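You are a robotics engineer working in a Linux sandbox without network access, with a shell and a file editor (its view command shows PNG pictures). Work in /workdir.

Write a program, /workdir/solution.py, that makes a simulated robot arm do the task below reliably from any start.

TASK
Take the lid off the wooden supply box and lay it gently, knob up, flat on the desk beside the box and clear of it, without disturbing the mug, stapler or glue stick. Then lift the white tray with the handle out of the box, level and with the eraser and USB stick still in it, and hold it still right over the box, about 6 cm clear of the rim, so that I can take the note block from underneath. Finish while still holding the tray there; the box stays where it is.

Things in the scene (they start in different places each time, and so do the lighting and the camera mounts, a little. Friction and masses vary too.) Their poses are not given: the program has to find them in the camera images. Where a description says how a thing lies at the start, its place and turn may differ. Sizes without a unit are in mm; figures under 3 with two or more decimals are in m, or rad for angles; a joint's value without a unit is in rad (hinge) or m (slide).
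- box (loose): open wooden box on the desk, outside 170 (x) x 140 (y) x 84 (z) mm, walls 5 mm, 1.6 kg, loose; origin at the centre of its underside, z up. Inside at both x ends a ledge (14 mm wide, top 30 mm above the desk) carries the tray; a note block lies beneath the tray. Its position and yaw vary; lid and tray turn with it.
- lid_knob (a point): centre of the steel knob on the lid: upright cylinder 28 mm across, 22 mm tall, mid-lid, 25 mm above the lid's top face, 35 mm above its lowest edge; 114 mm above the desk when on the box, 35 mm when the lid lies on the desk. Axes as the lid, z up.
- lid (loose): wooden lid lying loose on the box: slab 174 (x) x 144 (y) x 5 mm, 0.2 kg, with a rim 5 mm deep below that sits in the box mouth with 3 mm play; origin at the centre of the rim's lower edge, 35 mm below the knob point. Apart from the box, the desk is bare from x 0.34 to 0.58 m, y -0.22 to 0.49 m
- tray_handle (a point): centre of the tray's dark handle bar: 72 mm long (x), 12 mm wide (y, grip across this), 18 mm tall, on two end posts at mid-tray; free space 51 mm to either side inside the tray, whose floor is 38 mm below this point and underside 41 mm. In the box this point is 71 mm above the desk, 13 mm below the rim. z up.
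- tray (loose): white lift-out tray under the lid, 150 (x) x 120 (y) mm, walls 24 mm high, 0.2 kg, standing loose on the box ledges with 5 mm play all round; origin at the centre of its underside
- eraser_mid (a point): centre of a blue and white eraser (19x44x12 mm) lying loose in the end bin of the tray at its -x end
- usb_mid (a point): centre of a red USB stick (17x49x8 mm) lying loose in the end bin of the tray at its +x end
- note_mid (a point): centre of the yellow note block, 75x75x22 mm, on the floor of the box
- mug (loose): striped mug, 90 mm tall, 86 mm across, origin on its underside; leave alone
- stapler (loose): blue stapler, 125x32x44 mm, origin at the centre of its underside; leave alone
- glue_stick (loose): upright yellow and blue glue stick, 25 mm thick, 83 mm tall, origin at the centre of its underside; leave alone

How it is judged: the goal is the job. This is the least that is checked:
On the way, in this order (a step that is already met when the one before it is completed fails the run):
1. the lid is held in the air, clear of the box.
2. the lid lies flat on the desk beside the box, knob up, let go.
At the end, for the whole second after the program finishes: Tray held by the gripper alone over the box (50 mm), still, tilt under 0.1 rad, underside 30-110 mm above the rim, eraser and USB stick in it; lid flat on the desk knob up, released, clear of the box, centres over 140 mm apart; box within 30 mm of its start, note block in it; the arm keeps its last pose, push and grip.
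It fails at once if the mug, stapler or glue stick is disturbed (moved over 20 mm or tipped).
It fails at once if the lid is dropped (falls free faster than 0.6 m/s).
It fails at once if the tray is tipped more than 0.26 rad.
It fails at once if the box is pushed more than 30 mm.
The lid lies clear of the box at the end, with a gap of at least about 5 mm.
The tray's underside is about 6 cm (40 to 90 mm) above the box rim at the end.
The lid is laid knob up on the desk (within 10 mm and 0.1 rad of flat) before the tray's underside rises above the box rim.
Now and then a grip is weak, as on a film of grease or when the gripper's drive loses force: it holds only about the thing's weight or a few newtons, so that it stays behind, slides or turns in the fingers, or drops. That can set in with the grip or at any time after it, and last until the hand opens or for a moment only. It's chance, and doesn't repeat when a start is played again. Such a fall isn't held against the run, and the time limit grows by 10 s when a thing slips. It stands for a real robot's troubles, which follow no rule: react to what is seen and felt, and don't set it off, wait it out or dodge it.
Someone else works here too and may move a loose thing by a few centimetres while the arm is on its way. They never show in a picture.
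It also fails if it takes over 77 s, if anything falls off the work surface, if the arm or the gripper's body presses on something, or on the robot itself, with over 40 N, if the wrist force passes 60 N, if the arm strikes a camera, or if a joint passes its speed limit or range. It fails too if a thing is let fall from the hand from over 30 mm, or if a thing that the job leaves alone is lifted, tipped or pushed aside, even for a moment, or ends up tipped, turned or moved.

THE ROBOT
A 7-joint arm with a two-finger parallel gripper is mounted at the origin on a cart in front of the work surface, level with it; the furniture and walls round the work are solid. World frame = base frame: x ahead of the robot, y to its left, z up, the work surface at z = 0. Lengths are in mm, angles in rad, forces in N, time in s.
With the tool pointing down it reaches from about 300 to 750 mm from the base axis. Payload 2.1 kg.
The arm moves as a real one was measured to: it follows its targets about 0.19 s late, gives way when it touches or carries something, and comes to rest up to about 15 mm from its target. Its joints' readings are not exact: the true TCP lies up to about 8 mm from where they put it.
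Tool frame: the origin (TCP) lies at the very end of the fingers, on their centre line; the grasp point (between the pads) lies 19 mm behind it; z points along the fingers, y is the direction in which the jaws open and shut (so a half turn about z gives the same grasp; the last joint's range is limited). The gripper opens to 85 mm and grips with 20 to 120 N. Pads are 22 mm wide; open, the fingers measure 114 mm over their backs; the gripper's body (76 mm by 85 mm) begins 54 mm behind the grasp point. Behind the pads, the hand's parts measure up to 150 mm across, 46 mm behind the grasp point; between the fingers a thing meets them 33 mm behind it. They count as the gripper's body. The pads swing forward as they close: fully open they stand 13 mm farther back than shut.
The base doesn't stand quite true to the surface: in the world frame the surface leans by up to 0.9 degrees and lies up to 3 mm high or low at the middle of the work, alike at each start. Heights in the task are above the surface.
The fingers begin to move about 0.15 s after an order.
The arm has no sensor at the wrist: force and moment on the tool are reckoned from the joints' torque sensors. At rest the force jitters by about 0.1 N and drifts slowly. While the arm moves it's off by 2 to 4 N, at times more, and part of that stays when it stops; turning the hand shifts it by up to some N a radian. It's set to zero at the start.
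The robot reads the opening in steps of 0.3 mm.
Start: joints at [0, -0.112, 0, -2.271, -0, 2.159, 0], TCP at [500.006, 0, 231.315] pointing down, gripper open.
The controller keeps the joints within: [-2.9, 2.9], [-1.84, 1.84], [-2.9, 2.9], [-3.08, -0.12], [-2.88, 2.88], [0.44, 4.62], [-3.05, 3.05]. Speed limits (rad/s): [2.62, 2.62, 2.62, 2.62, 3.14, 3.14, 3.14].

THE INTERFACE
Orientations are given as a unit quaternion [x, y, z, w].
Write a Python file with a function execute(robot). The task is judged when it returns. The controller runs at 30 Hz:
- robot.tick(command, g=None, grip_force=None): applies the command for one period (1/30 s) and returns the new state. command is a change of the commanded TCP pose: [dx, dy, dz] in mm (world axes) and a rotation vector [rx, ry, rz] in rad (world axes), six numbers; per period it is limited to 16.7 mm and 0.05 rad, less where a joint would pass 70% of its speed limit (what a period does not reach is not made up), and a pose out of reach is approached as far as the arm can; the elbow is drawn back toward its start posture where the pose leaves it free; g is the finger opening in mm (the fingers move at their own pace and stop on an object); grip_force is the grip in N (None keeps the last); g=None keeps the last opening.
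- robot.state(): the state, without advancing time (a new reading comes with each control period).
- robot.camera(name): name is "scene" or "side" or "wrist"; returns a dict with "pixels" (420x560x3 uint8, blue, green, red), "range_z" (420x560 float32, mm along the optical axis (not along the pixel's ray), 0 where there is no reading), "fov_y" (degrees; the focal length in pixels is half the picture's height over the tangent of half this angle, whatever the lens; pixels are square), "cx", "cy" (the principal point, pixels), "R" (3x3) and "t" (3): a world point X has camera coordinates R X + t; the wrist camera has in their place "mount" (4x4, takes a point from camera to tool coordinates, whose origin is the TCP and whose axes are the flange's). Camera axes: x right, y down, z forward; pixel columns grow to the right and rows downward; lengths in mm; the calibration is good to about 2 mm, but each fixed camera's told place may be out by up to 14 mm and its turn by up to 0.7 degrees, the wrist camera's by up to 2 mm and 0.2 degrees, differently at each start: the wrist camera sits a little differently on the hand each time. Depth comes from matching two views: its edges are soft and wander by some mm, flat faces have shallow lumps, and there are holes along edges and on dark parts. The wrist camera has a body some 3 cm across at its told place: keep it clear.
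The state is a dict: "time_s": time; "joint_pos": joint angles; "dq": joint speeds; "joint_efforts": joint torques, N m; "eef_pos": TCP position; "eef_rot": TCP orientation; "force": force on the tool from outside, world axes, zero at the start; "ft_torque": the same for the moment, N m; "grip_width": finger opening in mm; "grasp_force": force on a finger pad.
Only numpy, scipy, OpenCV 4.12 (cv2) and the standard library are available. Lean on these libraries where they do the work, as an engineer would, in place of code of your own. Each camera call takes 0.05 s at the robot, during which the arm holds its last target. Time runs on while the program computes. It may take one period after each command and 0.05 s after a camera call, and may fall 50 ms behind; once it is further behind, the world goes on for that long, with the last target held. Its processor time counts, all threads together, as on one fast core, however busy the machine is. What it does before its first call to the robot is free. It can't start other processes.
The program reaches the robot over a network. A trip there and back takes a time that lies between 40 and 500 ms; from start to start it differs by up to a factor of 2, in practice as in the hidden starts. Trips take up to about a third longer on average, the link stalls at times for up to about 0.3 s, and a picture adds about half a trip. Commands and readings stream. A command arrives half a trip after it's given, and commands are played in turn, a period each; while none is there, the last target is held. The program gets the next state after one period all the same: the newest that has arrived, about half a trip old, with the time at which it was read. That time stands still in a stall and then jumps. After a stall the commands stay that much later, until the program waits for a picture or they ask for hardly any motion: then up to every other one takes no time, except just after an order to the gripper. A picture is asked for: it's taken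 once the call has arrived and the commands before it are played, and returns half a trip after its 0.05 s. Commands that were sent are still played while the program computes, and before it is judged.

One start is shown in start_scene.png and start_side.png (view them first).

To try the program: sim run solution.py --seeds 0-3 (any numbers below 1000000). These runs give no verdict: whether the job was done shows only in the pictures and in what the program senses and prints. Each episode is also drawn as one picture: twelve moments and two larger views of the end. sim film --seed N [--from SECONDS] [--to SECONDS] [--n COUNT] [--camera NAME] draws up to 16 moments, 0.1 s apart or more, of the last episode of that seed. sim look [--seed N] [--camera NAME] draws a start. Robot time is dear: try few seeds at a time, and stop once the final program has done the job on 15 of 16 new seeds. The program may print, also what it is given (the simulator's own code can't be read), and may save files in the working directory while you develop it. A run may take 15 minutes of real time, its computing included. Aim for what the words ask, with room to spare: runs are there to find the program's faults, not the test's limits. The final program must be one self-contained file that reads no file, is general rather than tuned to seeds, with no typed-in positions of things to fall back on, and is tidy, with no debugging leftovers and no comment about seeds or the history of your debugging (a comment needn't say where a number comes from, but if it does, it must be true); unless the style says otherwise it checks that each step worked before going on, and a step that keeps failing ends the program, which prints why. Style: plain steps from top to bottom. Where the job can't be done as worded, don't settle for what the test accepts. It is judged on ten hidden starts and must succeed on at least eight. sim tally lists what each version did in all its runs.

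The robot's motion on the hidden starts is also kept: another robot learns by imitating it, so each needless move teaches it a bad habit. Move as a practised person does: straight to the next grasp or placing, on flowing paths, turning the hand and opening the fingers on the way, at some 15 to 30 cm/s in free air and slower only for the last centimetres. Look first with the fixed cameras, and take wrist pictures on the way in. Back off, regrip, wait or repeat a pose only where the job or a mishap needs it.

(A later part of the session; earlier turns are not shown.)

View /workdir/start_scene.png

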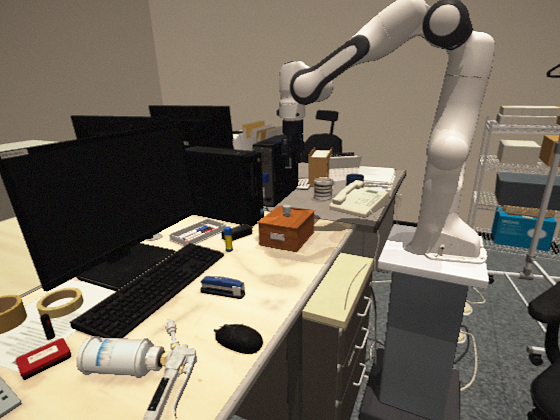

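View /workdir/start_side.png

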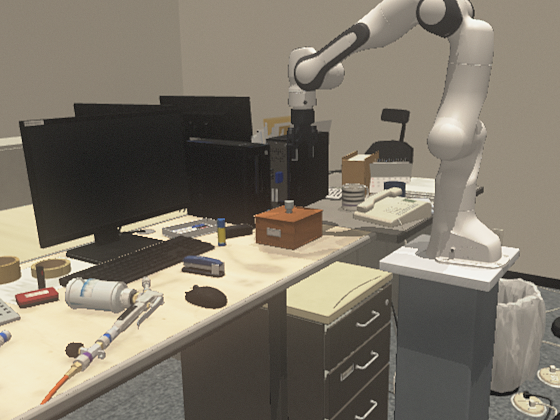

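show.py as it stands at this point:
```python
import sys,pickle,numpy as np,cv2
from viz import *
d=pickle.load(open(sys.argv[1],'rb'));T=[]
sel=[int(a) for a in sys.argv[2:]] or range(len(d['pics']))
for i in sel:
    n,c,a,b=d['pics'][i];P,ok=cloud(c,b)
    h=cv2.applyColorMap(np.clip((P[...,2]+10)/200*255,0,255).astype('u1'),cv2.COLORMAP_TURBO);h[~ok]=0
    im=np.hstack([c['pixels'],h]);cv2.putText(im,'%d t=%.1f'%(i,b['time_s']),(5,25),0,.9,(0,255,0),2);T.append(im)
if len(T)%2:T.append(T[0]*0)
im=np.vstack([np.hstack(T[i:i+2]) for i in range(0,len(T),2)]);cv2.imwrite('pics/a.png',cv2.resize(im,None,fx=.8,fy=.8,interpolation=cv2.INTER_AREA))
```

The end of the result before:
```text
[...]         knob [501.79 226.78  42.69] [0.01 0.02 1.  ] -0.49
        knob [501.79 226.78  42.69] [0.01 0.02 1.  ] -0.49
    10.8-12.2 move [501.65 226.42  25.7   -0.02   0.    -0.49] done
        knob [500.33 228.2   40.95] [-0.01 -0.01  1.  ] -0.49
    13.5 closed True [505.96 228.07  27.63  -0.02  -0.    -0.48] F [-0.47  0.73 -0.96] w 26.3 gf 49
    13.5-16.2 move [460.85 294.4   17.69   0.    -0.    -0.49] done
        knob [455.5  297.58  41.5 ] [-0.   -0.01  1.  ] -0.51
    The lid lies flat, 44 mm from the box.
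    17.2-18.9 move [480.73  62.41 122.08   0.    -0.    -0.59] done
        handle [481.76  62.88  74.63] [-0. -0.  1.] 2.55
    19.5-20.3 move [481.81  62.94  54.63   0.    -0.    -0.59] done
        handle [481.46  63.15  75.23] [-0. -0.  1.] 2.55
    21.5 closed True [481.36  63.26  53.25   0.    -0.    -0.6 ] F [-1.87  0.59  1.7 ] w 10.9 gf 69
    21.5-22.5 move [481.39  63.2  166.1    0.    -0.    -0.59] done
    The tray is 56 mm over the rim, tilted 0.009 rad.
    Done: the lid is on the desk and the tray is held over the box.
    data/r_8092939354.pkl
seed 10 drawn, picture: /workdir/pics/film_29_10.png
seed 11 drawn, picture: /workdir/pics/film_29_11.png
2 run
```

```bash
cd /workdir; sim run solution.py --seeds 200-207 | grep -v drawn | sed 's/(forces.*limit)//'; ls pics | tail -30 | grep _20
```

```text
seed 200: ran (15.47 s)
  peaks : {'wrist_N': 13.93, 'joint_speed': 0.24}
  printed:
    The lid lies flat, 46 mm from the box.
    The tray is 56 mm over the rim, tilted 0.014 rad.
    Done: the lid is on the desk and the tray is held over the box.
seed 201: ran (15.9 s)
  peaks : {'wrist_N': 7.28, 'joint_speed': 0.37}
  printed:
    The lid lies flat, 36 mm from the box.
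    The tray is 59 mm over the rim, tilted 0.009 rad.
    Done: the lid is on the desk and the tray is held over the box.
seed 202: ran (13.88 s)
  peaks : {'wrist_N': 5.66, 'joint_speed': 0.29}
  printed:
    The lid lies flat, 47 mm from the box.
    The tray is 57 mm over the rim, tilted 0.011 rad.
    Done: the lid is on the desk and the tray is held over the box.
seed 203: ran (15.96 s)
  peaks : {'wrist_N': 6.31, 'joint_speed': 0.34}
  printed:
    The lid lies flat, 46 mm from the box.
    The tray is 57 mm over the rim, tilted 0.013 rad.
    Done: the lid is on the desk and the tray is held over the box.
seed 204: ran (14.67 s)
  peaks : {'wrist_N': 13.32, 'joint_speed': 0.24}
  printed:
    The lid lies flat, 42 mm from the box.
    The tray is 57 mm over the rim, tilted 0.012 rad.
    Done: the lid is on the desk and the tray is held over the box.
seed 205: ran (13.85 s)
  peaks : {'wrist_N': 6.4, 'joint_speed': 0.24}
  printed:
    The lid lies flat, 44 mm from the box.
    The tray is 57 mm over the rim, tilted 0.008 rad.
    Done: the lid is on the desk and the tray is held over the box.
seed 206: ran (17.27 s)
  peaks : {'wrist_N': 4.88, 'joint_speed': 0.23}
  printed:
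    The lid lies flat, 43 mm from the box.
    The tray slipped or was stopped: gripping it again.
    The tray is 57 mm over the rim, tilted 0.007 rad.
    Done: the lid is on the desk and the tray is held over the box.
seed 207: ran (15.26 s)
  peaks : {'wrist_N': 9.79, 'joint_speed': 0.32}
  printed:
    The lid lies flat, 44 mm from the box.
    The tray is 57 mm over the rim, tilted 0.015 rad.
    Done: the lid is on the desk and the tray is held over the box.
8 run
film_20_4.png
film_20_5.png
film_37_200.png
film_37_201.png
film_37_202.png
film_37_203.png
film_37_204.png
film_37_205.png
film_37_206.png
film_37_207.png
```

```bash
cd /workdir; sim run solution.py --seeds 208-215 | grep -v drawn | sed 's/(forces.*limit)//'; python3 - <<'E'
import cv2,glob,numpy as np
T=[]
for s in range(200,216):
    im=cv2.imread(glob.glob('pics/film_*_%d.png'%s)[0]);t=np.hstack([cv2.resize(im[675:,:600],(280,260)),im[800:1030,770:1000].repeat(1,0)[:, :][np.linspace(0,229,260).astype(int)]])
    cv2.putText(t,str(s),(5,250),0,.7,(0,255,0),2);T.append(t)
cv2.imwrite('pics/a.png',np.vstack([np.hstack(T[i:i+4]) for i in range(0,16,4)]))
E
```

View /workdir/pics/a.png

```text
seed 208: ran (18.9 s)
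  peaks : {'wrist_N': 4.75, 'joint_speed': 0.26}
  printed:
    The lid lies flat, 45 mm from the box.
    The tray slipped or was stopped: gripping it again.
    The tray is 57 mm over the rim, tilted 0.010 rad.
    Done: the lid is on the desk and the tray is held over the box.
seed 209: ran (14.22 s)
  peaks : {'wrist_N': 9.86, 'joint_speed': 0.34}
  printed:
    The lid lies flat, 39 mm from the box.
    The tray is 58 mm over the rim, tilted 0.018 rad.
    Done: the lid is on the desk and the tray is held over the box.
seed 210: ran (18.68 s)
  peaks : {'wrist_N': 7.25, 'joint_speed': 0.24}
  printed:
    The lid lies flat, 47 mm from the box.
    The tray slipped or was stopped: gripping it again.
    The tray is 58 mm over the rim, tilted 0.010 rad.
    Done: the lid is on the desk and the tray is held over the box.
seed 211: ran (15.11 s)
  peaks : {'wrist_N': 9.23, 'joint_speed': 0.34}
  printed:
    The lid lies flat, 27 mm from the box.
    The tray is 57 mm over the rim, tilted 0.017 rad.
    Done: the lid is on the desk and the tray is held over the box.
seed 212: ran (15.47 s)
  peaks : {'wrist_N': 8.37, 'joint_speed': 0.35}
  printed:
    The lid lies flat, 42 mm from the box.
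    The tray is 59 mm over the rim, tilted 0.009 rad.
    Done: the lid is on the desk and the tray is held over the box.
seed 213: ran (15.25 s)
  peaks : {'wrist_N': 7.05, 'joint_speed': 0.27}
  printed:
    The lid lies flat, 51 mm from the box.
    The tray is 56 mm over the rim, tilted 0.011 rad.
    Done: the lid is on the desk and the tray is held over the box.
seed 214: ran (19.38 s)
  peaks : {'wrist_N': 10.23, 'joint_speed': 0.28}
  printed:
    The lid lies flat, 51 mm from the box.
    The tray slipped or was stopped: gripping it again.
    The tray is 56 mm over the rim, tilted 0.007 rad.
    Done: the lid is on the desk and the tray is held over the box.
seed 215: ran (17.12 s)
  peaks : {'wrist_N': 5.75, 'joint_speed': 0.24}
  printed:
    The lid lies flat, 43 mm from the box.
    The tray slipped or was stopped: gripping it again.
    The tray is 61 mm over the rim, tilted 0.003 rad.
    Done: the lid is on the desk and the tray is held over the box.
8 run
```

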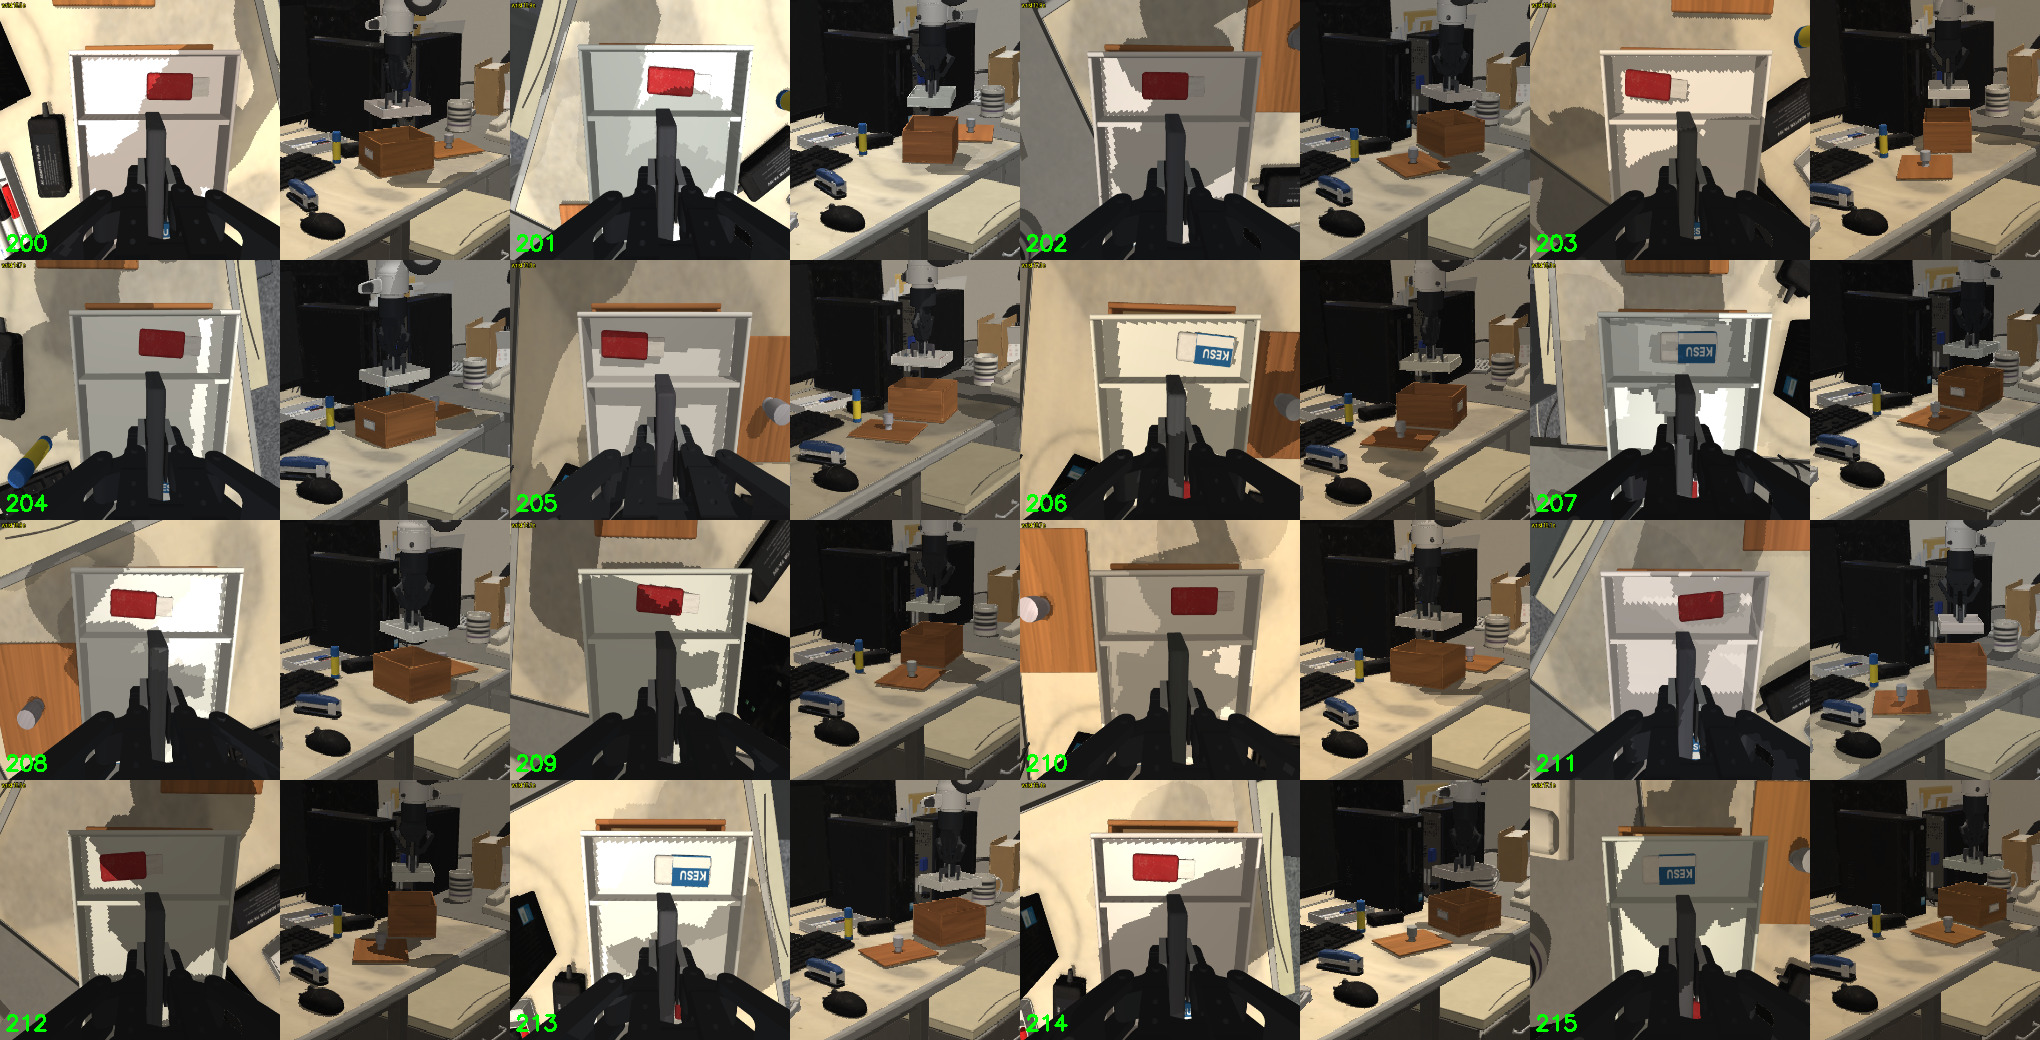

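```bash
cd /workdir; for s in 206 208 210 214 215; do sim film --seed $s --from 9.8 --to 14.3 --n 16 --camera wrist; done; ls -t pics | head -5; sim tally | tail -8
```

```text
picture: /workdir/pics/part_0_206.png
picture: /workdir/pics/part_1_208.png
picture: /workdir/pics/part_2_210.png
picture: /workdir/pics/part_3_214.png
picture: /workdir/pics/part_4_215.png
part_4_215.png
part_3_214.png
part_2_210.png
part_1_208.png
part_0_206.png
version 6, fb.py: 1 runs, on seeds 9; peak wrist force 10 N, highest fall 0 mm, largest shift of a thing to be left alone 0 mm
version 7, fc.py: 1 runs, on seeds 3; peak wrist force 8 N, highest fall 15 mm, largest shift of a thing to be left alone 0 mm
version 8, fc.py: 1 runs, on seeds 6; peak wrist force 12 N, highest fall 17 mm, largest shift of a thing to be left alone 141 mm
version 9, fd.py: 1 runs, on seeds 2; peak wrist force 22 N, highest fall 20 mm, largest shift of a thing to be left alone 0 mm
version 10, fe.py: 3 runs, on seeds 4-5,7; peak wrist force 10 N, highest fall 1 mm, largest shift of a thing to be left alone 0 mm
version 11, solution.py: 4 runs, on seeds 100-103; peak wrist force 7 N, highest fall 0 mm, largest shift of a thing to be left alone 0 mm
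version 12, ff.py: 4 runs, on seeds 10-11; peak wrist force 8 N, highest fall 34 mm, largest shift of a thing to be left alone 0 mm
version 13, solution.py as it stands: 16 runs, on seeds 200-215; peak wrist force 14 N, highest fall 0 mm, largest shift of a thing to be left alone 0 mm
```

```bash
cd /workdir; python3 - <<'E'
import cv2,glob,numpy as np
T=[cv2.imread(f) for f in sorted(glob.glob('pics/part_*'))];T=[cv2.resize(t,(960,720),interpolation=cv2.INTER_AREA) for t in T];T.append(T[0]*0)
cv2.imwrite('pics/a.png',np.vstack([np.hstack(T[i:i+2]) for i in (0,2,4)]))
E
sim tally | head -6
```

View /workdir/pics/a.png

View /workdir/pics/film_17_6.png

```text
versions 1-1: 4 runs
version 2, explore.py: 1 runs, on seeds 0; peak wrist force 60 N, highest fall 0 mm, largest shift of a thing to be left alone 51 mm
version 3, dev.py: 2 runs, on seeds 0-1; peak wrist force 20 N, highest fall 0 mm, largest shift of a thing to be left alone 0 mm
version 4, dev.py: 6 runs, on seeds 2-7; peak wrist force 6 N, highest fall 0 mm, largest shift of a thing to be left alone 0 mm
version 5, fa.py: 1 runs, on seeds 8; peak wrist force 23 N, highest fall 0 mm, largest shift of a thing to be left alone 0 mm
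version 6, fb.py: 1 runs, on seeds 9; peak wrist force 10 N, highest fall 0 mm, largest shift of a thing to be left alone 0 mm
```

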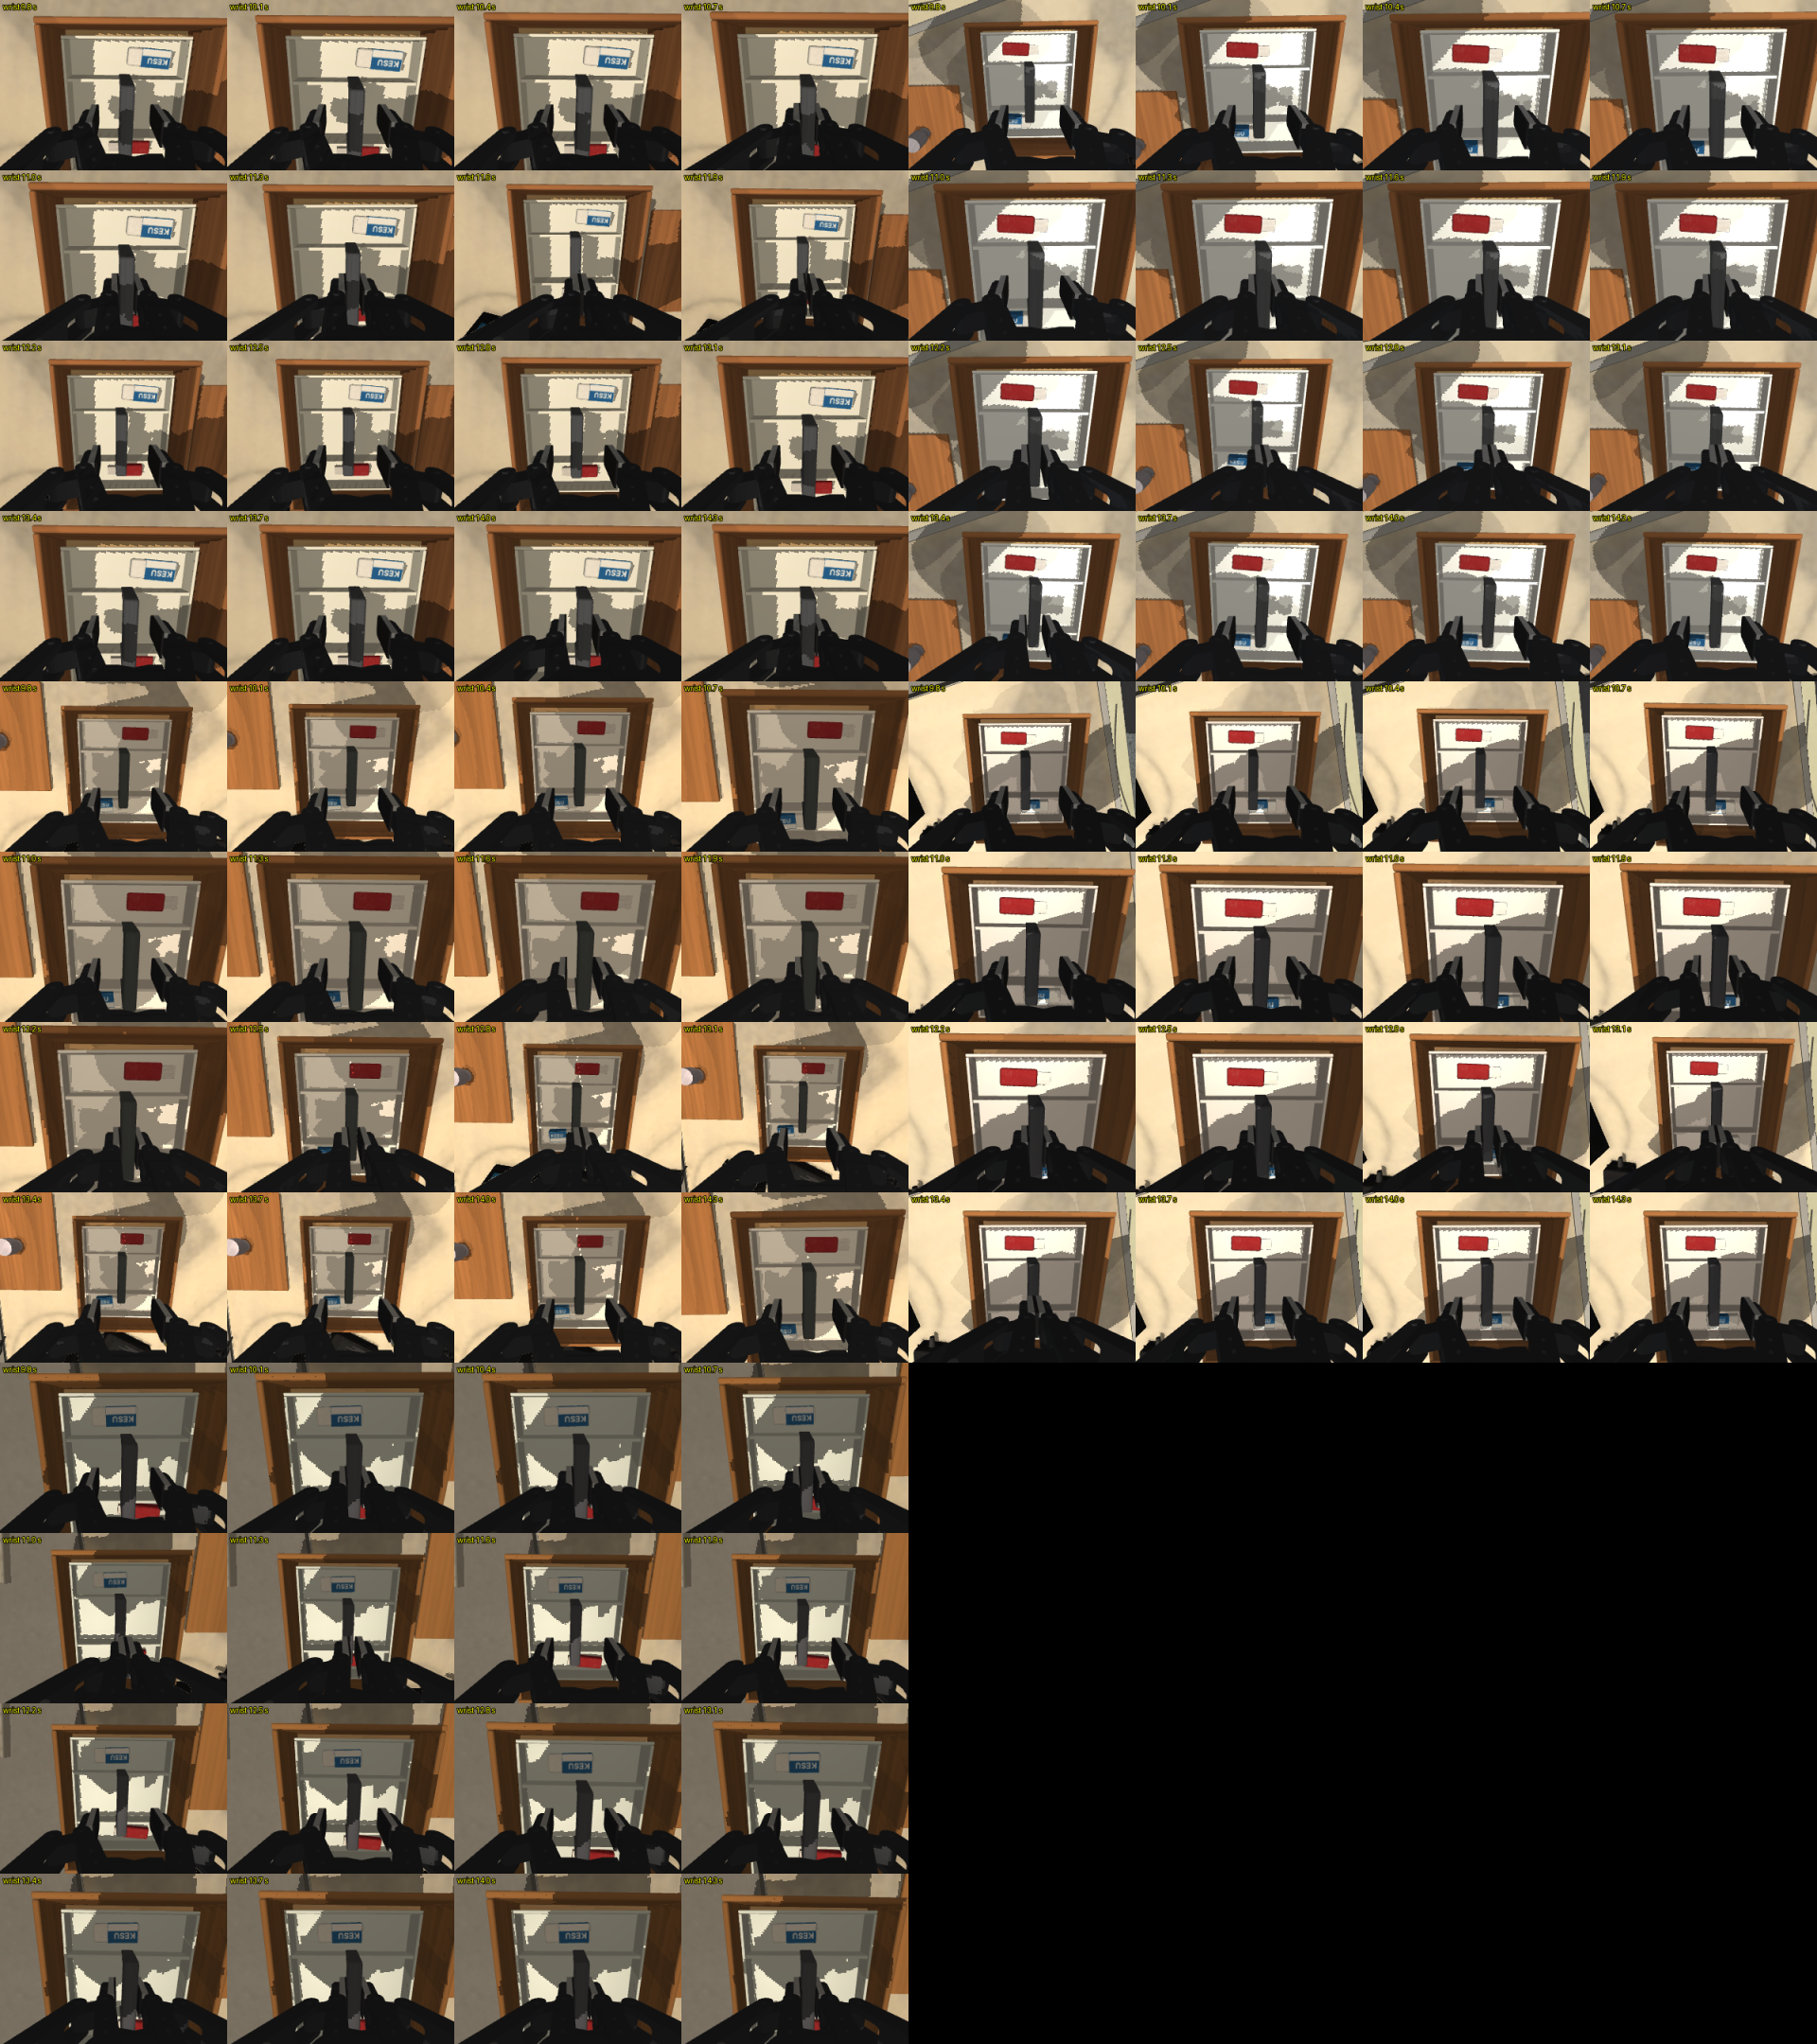

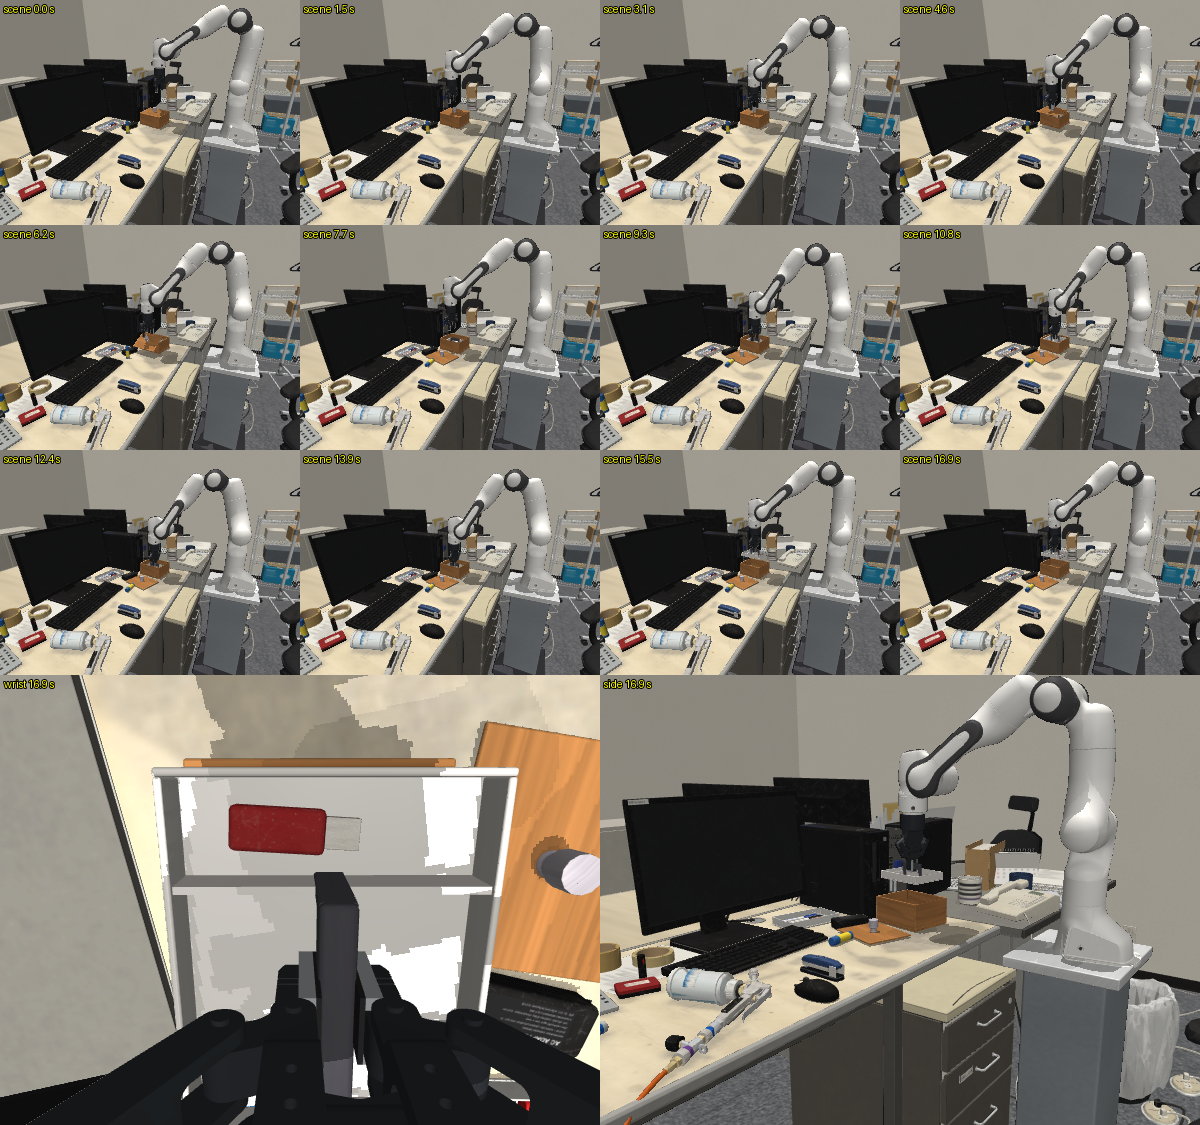

